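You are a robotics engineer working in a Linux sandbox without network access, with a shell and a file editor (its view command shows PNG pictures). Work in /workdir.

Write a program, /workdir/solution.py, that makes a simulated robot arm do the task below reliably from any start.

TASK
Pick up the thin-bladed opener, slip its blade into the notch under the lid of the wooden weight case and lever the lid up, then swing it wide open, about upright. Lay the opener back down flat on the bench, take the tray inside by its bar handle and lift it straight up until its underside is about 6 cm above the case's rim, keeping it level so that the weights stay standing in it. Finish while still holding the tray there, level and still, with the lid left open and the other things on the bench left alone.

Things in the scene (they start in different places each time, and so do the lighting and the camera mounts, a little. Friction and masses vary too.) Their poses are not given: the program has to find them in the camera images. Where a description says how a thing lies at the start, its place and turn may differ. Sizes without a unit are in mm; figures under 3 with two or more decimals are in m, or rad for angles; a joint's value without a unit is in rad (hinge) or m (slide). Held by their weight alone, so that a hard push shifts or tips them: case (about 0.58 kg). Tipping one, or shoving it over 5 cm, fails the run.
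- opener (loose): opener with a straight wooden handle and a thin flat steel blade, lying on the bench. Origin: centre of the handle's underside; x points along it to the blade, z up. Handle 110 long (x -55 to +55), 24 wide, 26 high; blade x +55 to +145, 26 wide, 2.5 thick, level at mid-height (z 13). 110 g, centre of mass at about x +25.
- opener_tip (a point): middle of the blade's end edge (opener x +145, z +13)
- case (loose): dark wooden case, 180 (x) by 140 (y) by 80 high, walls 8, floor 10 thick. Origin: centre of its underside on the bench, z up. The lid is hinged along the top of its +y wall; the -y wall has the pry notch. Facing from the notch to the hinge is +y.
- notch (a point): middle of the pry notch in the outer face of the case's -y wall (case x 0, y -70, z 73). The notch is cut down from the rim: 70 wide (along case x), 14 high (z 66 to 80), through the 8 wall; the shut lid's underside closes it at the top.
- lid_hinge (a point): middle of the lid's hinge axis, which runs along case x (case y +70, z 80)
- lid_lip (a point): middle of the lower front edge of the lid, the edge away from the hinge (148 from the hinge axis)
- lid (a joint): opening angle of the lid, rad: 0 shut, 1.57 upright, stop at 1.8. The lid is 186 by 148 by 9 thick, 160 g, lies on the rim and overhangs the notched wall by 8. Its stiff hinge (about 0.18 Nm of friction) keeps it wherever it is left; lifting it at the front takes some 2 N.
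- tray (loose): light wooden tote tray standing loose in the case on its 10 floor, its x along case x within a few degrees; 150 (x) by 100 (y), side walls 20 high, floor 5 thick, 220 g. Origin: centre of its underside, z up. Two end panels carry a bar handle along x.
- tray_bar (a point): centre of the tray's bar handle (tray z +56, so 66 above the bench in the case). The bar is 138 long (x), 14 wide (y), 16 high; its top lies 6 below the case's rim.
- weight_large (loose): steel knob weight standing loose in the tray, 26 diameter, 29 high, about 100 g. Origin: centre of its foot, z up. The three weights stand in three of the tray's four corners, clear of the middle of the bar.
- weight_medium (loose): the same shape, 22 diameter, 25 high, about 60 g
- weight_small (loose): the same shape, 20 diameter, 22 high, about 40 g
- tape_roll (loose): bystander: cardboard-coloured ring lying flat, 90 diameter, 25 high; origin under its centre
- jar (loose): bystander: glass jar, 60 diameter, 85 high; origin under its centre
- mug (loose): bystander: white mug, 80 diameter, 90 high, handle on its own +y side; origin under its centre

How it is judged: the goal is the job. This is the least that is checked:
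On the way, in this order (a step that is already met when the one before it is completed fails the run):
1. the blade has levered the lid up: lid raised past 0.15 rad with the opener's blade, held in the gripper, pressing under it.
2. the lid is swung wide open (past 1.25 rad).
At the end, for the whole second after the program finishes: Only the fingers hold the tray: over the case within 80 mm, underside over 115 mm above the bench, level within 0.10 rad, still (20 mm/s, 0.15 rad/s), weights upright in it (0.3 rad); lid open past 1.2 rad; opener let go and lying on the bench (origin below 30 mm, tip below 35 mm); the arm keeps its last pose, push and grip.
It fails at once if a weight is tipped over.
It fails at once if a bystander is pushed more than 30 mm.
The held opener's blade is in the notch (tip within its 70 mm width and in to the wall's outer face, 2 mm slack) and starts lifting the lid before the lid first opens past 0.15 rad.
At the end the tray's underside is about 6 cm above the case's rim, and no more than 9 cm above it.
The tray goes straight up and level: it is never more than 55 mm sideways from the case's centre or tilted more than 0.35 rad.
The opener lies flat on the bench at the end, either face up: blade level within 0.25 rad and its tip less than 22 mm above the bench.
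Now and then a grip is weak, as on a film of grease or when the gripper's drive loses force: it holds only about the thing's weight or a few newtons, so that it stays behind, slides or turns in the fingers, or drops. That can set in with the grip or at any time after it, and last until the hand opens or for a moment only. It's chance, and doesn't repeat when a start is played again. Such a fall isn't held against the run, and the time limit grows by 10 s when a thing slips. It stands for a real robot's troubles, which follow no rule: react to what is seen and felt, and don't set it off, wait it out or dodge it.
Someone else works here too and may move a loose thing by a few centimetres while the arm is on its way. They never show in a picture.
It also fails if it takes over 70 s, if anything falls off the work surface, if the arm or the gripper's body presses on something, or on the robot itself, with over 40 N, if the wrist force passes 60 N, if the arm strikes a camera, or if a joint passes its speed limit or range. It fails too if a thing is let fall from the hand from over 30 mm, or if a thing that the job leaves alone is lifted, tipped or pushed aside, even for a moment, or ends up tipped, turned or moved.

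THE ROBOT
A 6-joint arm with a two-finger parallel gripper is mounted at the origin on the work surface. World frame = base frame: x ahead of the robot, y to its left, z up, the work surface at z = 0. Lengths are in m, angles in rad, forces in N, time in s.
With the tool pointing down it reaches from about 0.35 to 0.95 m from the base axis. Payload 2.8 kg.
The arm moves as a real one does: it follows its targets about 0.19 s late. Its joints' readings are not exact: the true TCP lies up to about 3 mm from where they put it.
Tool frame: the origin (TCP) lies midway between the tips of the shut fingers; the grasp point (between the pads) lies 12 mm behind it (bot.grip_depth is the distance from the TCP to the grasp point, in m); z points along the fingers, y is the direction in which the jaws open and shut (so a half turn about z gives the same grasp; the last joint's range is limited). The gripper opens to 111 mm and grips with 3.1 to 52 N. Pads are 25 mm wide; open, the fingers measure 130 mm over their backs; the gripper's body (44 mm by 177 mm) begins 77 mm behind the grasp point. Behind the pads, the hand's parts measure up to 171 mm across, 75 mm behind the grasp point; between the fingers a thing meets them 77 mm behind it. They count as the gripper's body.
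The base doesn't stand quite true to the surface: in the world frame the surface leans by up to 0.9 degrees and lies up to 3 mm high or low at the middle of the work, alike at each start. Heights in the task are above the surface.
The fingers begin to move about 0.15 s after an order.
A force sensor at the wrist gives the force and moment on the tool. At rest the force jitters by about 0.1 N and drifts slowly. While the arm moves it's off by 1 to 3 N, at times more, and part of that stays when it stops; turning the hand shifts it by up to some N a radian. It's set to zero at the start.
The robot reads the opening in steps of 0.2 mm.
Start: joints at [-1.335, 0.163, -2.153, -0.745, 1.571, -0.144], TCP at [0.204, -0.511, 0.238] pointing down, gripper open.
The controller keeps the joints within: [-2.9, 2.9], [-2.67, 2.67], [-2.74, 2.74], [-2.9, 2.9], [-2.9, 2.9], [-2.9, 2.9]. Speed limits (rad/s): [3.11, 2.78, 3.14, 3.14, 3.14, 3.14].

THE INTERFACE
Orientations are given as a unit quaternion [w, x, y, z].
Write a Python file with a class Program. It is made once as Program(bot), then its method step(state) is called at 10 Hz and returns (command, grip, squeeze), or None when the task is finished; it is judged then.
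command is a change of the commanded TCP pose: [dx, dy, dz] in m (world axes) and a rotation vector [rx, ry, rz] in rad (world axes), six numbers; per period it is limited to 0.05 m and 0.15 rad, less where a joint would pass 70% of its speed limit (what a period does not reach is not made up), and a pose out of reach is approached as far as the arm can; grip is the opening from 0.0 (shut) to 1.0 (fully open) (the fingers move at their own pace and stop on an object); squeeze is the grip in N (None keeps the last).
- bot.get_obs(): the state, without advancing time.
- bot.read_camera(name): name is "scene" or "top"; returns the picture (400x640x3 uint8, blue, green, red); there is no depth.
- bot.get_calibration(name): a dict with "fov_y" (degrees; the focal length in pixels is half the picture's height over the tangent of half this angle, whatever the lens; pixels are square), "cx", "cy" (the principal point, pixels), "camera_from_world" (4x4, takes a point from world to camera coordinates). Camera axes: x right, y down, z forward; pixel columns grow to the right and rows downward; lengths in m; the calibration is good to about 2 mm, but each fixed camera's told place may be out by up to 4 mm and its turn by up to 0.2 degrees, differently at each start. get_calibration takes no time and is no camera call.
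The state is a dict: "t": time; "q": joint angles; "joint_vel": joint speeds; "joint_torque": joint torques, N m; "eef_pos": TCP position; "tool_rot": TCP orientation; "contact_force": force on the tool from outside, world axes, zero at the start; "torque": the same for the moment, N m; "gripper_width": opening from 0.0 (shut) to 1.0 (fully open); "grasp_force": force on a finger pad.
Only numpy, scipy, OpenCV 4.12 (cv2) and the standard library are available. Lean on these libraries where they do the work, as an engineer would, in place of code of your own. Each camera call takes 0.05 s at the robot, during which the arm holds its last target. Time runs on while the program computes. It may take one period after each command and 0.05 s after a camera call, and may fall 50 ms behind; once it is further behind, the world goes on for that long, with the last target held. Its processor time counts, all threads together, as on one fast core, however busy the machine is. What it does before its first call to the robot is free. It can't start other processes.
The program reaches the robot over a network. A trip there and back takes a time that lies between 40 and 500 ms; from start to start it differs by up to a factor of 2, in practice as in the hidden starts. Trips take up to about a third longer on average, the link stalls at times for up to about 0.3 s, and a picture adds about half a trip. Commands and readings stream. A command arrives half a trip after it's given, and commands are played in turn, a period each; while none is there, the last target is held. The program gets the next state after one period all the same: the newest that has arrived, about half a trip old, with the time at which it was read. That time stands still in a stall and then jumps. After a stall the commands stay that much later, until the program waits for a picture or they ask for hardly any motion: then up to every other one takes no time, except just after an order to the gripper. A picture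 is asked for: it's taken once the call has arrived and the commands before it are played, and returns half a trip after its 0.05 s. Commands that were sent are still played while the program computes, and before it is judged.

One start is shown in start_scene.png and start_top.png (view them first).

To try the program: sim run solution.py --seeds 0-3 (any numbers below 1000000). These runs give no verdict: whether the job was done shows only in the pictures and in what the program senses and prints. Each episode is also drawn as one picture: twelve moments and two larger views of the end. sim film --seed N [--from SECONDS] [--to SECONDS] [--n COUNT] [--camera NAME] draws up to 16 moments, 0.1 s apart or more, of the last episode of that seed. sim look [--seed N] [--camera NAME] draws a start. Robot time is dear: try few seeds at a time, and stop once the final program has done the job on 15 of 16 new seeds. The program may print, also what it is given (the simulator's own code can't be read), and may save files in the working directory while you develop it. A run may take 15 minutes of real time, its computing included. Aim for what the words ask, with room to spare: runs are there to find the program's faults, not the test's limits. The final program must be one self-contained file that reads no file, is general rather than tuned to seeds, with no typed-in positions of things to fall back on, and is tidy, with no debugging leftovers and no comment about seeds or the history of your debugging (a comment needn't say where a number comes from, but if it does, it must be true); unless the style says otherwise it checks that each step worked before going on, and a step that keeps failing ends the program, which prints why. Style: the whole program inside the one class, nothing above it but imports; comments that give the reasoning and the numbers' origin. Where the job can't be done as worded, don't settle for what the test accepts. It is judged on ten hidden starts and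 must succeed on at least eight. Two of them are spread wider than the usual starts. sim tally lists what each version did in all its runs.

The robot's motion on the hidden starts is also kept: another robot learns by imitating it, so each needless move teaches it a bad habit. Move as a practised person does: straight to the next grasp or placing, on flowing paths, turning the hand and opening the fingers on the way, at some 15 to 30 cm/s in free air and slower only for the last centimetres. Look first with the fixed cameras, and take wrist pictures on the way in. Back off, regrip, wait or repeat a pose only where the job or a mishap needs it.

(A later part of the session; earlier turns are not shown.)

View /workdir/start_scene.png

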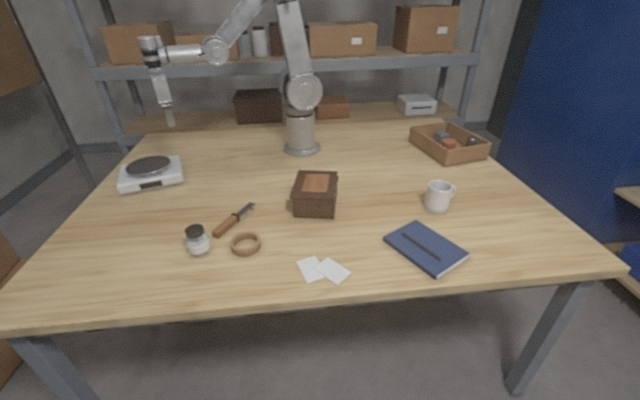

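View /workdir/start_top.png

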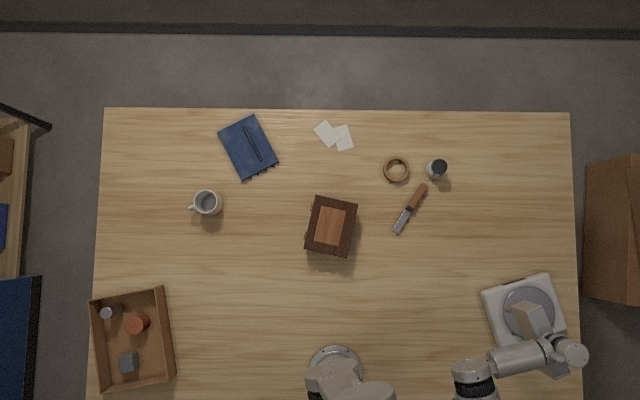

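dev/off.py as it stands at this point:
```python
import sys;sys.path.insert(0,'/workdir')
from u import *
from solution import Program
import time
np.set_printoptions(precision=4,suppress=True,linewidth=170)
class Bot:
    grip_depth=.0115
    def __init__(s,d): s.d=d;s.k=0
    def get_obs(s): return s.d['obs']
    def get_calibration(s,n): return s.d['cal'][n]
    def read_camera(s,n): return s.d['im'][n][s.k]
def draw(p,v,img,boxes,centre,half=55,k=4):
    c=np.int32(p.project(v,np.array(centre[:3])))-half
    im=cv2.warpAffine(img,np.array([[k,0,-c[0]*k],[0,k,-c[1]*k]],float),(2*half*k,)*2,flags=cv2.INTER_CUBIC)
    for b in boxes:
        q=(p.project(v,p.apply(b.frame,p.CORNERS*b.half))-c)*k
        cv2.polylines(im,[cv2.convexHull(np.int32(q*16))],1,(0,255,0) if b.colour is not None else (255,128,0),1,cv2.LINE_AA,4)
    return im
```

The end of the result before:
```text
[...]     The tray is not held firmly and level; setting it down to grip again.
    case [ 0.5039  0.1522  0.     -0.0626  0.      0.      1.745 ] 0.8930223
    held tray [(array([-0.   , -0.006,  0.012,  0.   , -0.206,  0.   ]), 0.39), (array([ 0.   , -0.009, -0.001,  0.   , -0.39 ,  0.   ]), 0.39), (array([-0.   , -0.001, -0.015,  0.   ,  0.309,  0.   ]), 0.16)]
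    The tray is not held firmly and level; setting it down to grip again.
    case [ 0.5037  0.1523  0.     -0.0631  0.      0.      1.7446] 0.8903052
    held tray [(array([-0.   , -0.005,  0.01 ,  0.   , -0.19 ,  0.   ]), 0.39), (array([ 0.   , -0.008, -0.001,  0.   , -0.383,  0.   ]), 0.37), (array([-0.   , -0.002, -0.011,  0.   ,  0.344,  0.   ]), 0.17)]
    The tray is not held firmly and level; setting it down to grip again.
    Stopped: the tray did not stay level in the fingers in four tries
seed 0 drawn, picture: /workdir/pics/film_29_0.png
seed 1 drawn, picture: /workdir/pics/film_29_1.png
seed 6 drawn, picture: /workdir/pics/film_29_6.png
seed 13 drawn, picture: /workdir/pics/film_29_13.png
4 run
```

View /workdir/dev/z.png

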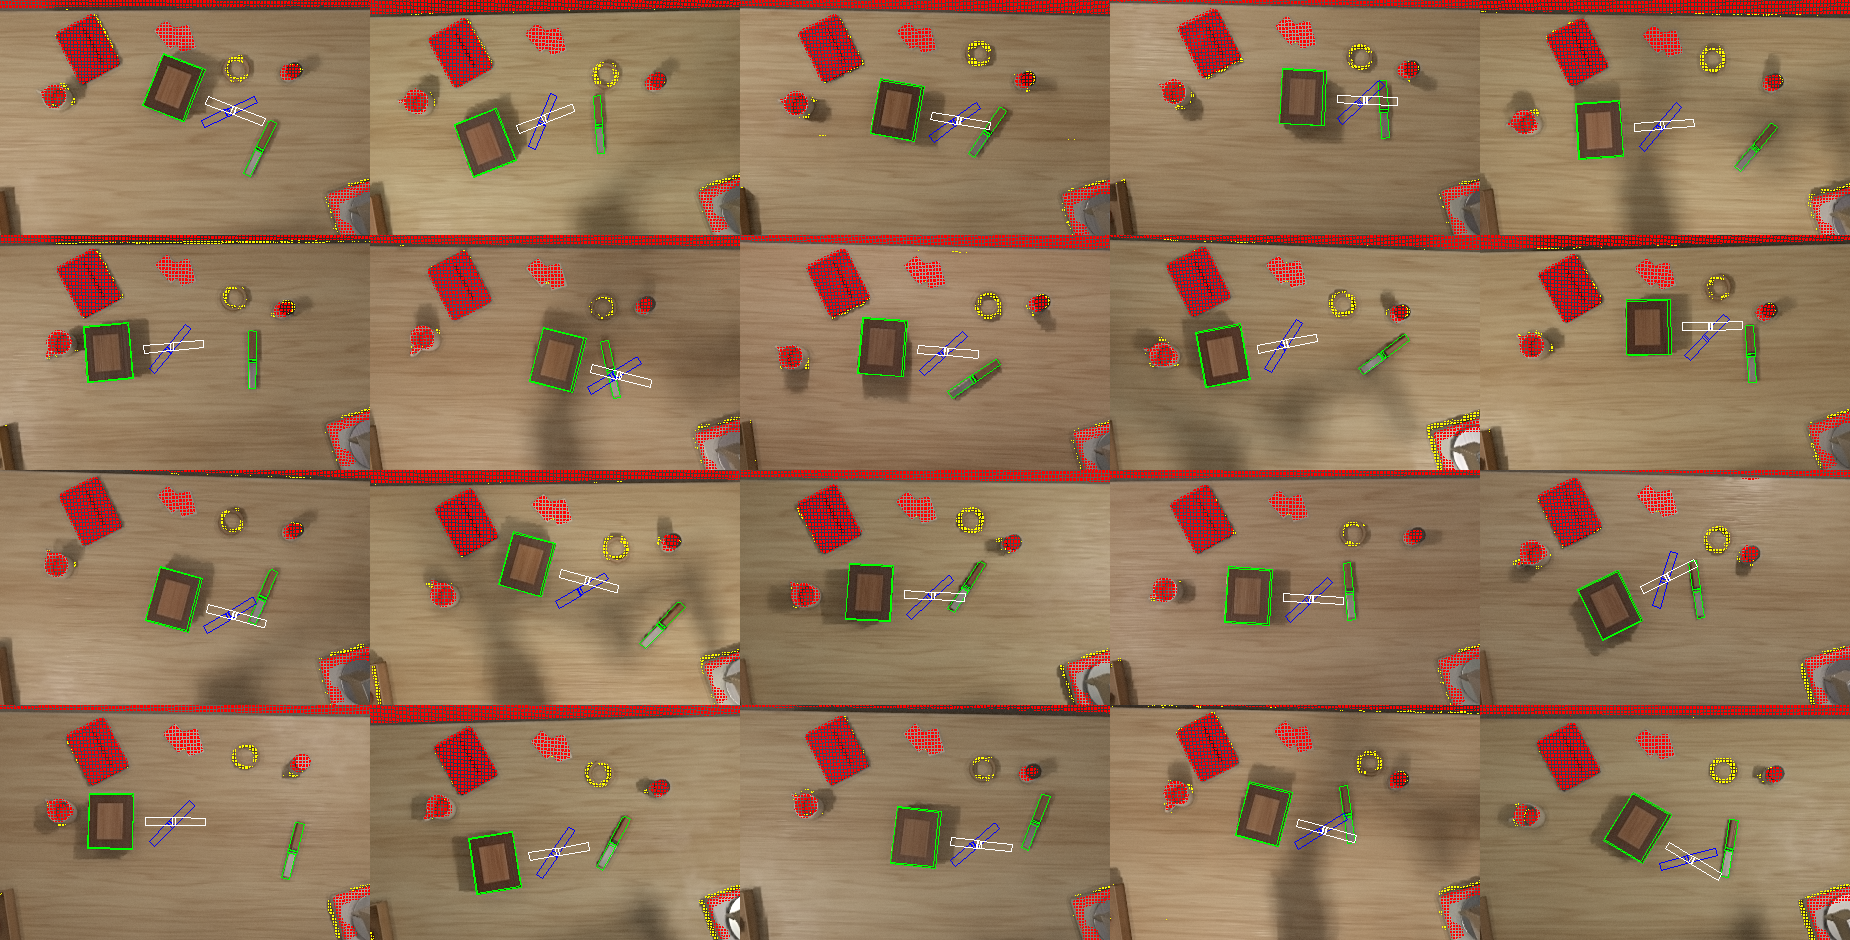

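```bash
cd /workdir/dev; cat >> off.py <<'E'
def replay(s):
    """yields (p, views, imgs, before, after) for every pair of shots"""
    R=rd(s);last=None;i=0
    while i<len(R):
        r=R[i]
        if r[0]=='step': last=r;i+=1;continue
        pair=[r,R[i+1]];i+=2
        nxt=next((x for x in R[i:] if x[0]=='step'),last)
        b=Bot({'obs':r[4]});p=Program(b);p.shift=nxt[7];vs=[]
        for _,n,im,cal,st in pair:
            b.d={'obs':st,'cal':{n:cal},'im':{n:[im]}};v=p.look(n);v.im=im;vs.append(v)
        if last:
            for k,v in last[6].items(): setattr(p,k,None if v.ndim==0 else v.copy())
        yield p,vs,last,nxt
E
cat > tab.py <<'E'
from off import *
R=rd(sys.argv[1]);p=Program(Bot({'obs':R[0][4]}))
for r in R:
    if r[0]=='step' and float(sys.argv[2])<r[1]['t']<float(sys.argv[3]):
        p.state=r[1];print('%.2f'%r[1]['t'],(p.hand_pose()*1000).round(0),(r[2][2]*1000).round(0),r[1]['torque'].round(2),r[1]['contact_force'].round(1),round(p.width()*1000,1),round(r[1]['grasp_force'],1),r[4])
E
python3 tab.py 0 14.5 19; cat > t4.py <<'E'
from off import *
o=[]
for s in (0,1,6,13):
    for p,vs,a,b in replay(s):
        if a and 'lift_tray' in a[4] and a[2][2]>.17:
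            T=p.pose_of(p.frame(vs[1].hand)@np.linalg.inv(p.hold))
            for v in vs:
                im=np.uint8(255*(v.im/255.)**.7)
                o+=[draw(p,v,im,bx,T[:3]+[0,0,.02],34,7) for bx in ([],p.tray_boxes(T)+[p.box(p.frame(T),x,(-20,20),(20,64),0) for x in((69,75),(-75,-69))])]
            break
cv2.imwrite('z.png',grid(o,4))
o=[]
for s in (0,1,6,13):
    for p,vs,a,b in replay(s):
        if a and 'open_lid' in a[4] and a[2][2]<.1:
            T=p.pose_of(p.frame(vs[1].hand)@np.linalg.inv(p.hold))
            for v in vs:
                o+=[draw(p,v,v.im,bx,p.apply(p.frame(T),[.05,0,0]),40,6)[120:360] for bx in ([],p.opener_boxes(T))]
cv2.imwrite('z2.png',grid(o,4))
E
python3 t4.py
```

View /workdir/dev/z.png

View /workdir/dev/z2.png

```text
14.55 [ 629.  -15.  112. -380.   -3.   64.] 105.0 [-0.05  0.03 -0.  ] [-0.5 -0.  -0.1] 50.0 0.0 lift_tray/move
14.65 [ 629.  -13.  112. -378.   -3.   64.] 98.0 [-0.04  0.03  0.  ] [-0.7 -0.6  0. ] 50.0 0.0 lift_tray/move
14.75 [ 630.  -11.  111. -375.   -2.   64.] 89.0 [-0.07  0.03  0.01] [-0.8 -0.8  0.4] 50.0 0.0 lift_tray/move
14.85 [ 632.   -4.  106. -376.    4.   63.] 82.0 [-0.06  0.06  0.  ] [-1.6 -0.2 -1. ] 50.0 0.0 lift_tray/move
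14.95 [ 635.    4.  100. -375.    2.   64.] 76.0 [-0.02  0.02 -0.01] [-1.  -0.4  0. ] 50.0 0.0 lift_tray/move
15.05 [ 638.   11.   91. -373.    3.   64.] 70.0 [-0.02  0.02  0.  ] [-1.  -0.6  0.9] 50.0 0.0 lift_tray/move
15.15 [ 639.   14.   83. -374.    3.   64.] 64.0 [-0.04  0.02  0.01] [-1.6  0.9 -0.3] 50.0 0.0 lift_tray/move
15.25 [ 639.   15.   77. -374.    2.   64.] 61.0 [-0.03  0.01 -0.  ] [-0.2  0.6 -0.1] 50.0 0.0 lift_tray/move
15.35 [ 640.   15.   72. -375.    0.   65.] 61.0 [-0.06  0.02 -0.  ] [-0.2 -0.6 -0.6] 50.0 0.0 lift_tray/close
15.45 [ 640.   15.   67. -376.   -0.   65.] 61.0 [-0.04  0.02  0.  ] [0.1 0.6 0.5] 50.0 0.0 lift_tray/close
15.55 [ 640.   15.   63. -376.    1.   64.] 61.0 [-0.05  0.04 -0.01] [-0.7 -0.9 -0.7] 50.0 0.0 lift_tray/close
15.65 [ 640.   15.   62. -376.    0.   65.] 61.0 [-0.04  0.03  0.  ] [ 0.2 -0.4 -0.3] 43.3 0.0 lift_tray/close
15.75 [ 640.   15.   62. -376.   -1.   65.] 61.0 [-0.03  0.01  0.  ] [ 0.2 -0.1 -0.1] 31.6 0.0 lift_tray/close
15.85 [ 640.   15.   62. -376.   -2.   65.] 61.0 [ 0.13 -0.1   0.01] [0.4 1.2 1.1] 19.5 0.4 lift_tray/close
15.95 [ 640.   15.   62. -375.   -2.   65.] 61.0 [-0.13  0.22  0.02] [-1.3 -0.1  2.7] 14.4 8.0 lift_tray
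16.05 [ 640.   15.   62. -375.   -2.   65.] 61.0 [-0.16  0.31  0.01] [-1.9 -0.3  3.1] 14.1 16.0 lift_tray
16.15 [ 640.   15.   62. -375.   -2.   65.] 61.0 [-0.12  0.05  0.01] [-0.5 -0.1  0.7] 14.4 5.7 lift_tray
16.25 [ 640.   15.   62. -375.   -2.   65.] 64.0 [-0.13  0.04  0.01] [-0.3 -0.   0.6] 14.4 5.4 lift_tray/move
16.35 [ 640.   15.   62. -375.   -2.   65.] 71.0 [0.12 0.   0.  ] [-0.1  1.3  0.8] 14.4 5.4 lift_tray/move
16.45 [ 640.   15.   62. -375.   -2.   64.] 79.0 [ 0.22 -0.02  0.01] [-0.5  1.4  0.7] 14.4 5.4 lift_tray/move
16.55 [ 640.   15.   62. -376.   -2.   59.] 86.0 [ 0.15 -0.16 -0.  ] [0.4 1.5 0.2] 14.4 5.4 lift_tray/move
16.65 [ 639.   15.   65. -376.    4.   48.] 93.0 [ 0.04  0.   -0.  ] [-0.5  0.4 -0.8] 14.1 5.4 lift_tray/move
16.75 [ 640.   15.   74. -376.    1.   37.] 102.0 [ 0.1   0.02 -0.01] [-0.8  1.4 -0. ] 9.5 0.0 lift_tray/move
16.85 [ 641.   15.   84. -375.   -3.   28.] 84.0 [-0.02  0.02 -0.  ] [ 0.1 -0.4  0.7] 1.1 0.0 lift_tray/move
16.95 [ 641.   15.   93. -375.   -3.   17.] 84.0 [-0.02  0.04  0.  ] [-0.4 -0.9 -0.6] 0.4 0.0 lift_tray/release
17.05 [ 642.   15.   99. -375.   -8.   14.] 84.0 [-0.01 -0.    0.01] [-0.  -0.3  2.4] 0.4 0.0 lift_tray/release
17.15 [ 643.   16.   97. -375.  -12.   20.] 84.0 [-0.01  0.    0.  ] [-0.8  0.6  1.4] 0.4 0.0 lift_tray/release
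17.25 [ 644.   17.   91. -372.  -10.   24.] 84.0 [-0.02  0.02 -0.01] [-0.9 -0.2  0. ] 7.1 0.0 lift_tray/release
17.35 [ 643.   18.   87. -371.   -6.   26.] 84.0 [ 0.    0.03 -0.  ] [-0.5 -0.1 -0.9] 18.8 0.0 lift_tray/release
17.45 [ 642.   17.   86. -372.   -5.   27.] 84.0 [-0.02  0.01 -0.  ] [-0.7 -0.3 -0.3] 31.0 0.0 lift_tray/release
17.55 [ 642.   16.   86. -374.   -6.   27.] 87.0 [-0.03  0.02  0.  ] [-0.4  0.1 -0.8] 43.3 0.0 lift_tray/move
17.65 [ 641.   15.   85. -375.   -5.   27.] 88.0 [-0.02  0.01 -0.01] [-0.6 -0.1 -0.8] 49.1 0.0 lift_tray/move
17.75 [ 641.   15.   85. -375.   -4.   29.] 82.0 [-0.    0.02  0.  ] [-0.8  0.1 -0.4] 50.0 0.0 lift_tray/move
17.85 [ 640.   15.   84. -375.    0.   37.] 76.0 [-0.01 -0.    0.01] [-0.2  0.8 -0.5] 50.0 0.0 lift_tray/move
17.95 [ 640.   15.   84. -375.    2.   49.] 70.0 [-0.03  0.02  0.01] [-0.6  1.   0.3] 50.0 0.0 lift_tray/move
18.05 [ 641.   14.   86. -376.   -6.   59.] 64.0 [-0.02  0.02  0.01] [-0.5 -0.1  0.8] 50.0 0.0 lift_tray/move
18.15 [ 642.   14.   82. -376.   -8.   64.] 61.0 [-0.05  0.02  0.  ] [-1.2 -0.1 -0.1] 50.0 0.0 lift_tray/move
18.25 [ 641.   15.   74. -376.   -4.   64.] 61.0 [-0.05  0.02 -0.  ] [-1.8 -1.  -0.7] 50.0 0.0 lift_tray/close
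18.35 [ 640.   15.   67. -376.   -1.   63.] 61.0 [-0.04  0.03  0.01] [-0.1 -0.1  0.4] 50.0 0.0 lift_tray/close
18.45 [ 640.   15.   62. -375.    1.   63.] 61.0 [-0.03  0.01  0.  ] [-1.  -0.  -0.1] 50.0 0.0 lift_tray/close
18.55 [ 640.   15.   61. -375.    0.   64.] 61.0 [-0.02  0.02 -0.  ] [-0.5  0.1  0.4] 43.3 0.0 lift_tray/close
18.65 [ 640.   15.   62. -375.   -1.   64.] 61.0 [-0.02  0.03 -0.01] [-0.5  0.2 -0.2] 31.6 0.0 lift_tray/close
18.75 [ 640.   15.   62. -375.   -1.   64.] 61.0 [-0.05  0.02  0.01] [-0.5  0.   0.1] 19.5 0.0 lift_tray/close
18.85 [ 640.   15.   62. -375.   -1.   64.] 61.0 [-0.07  0.12  0.01] [-0.8  0.   0.3] 14.4 8.0 lift_tray
18.95 [ 640.   15.   62. -375.   -2.   64.] 61.0 [-0.17  0.14  0.03] [-0.8 -0.1  0. ] 14.1 16.0 lift_tray
```

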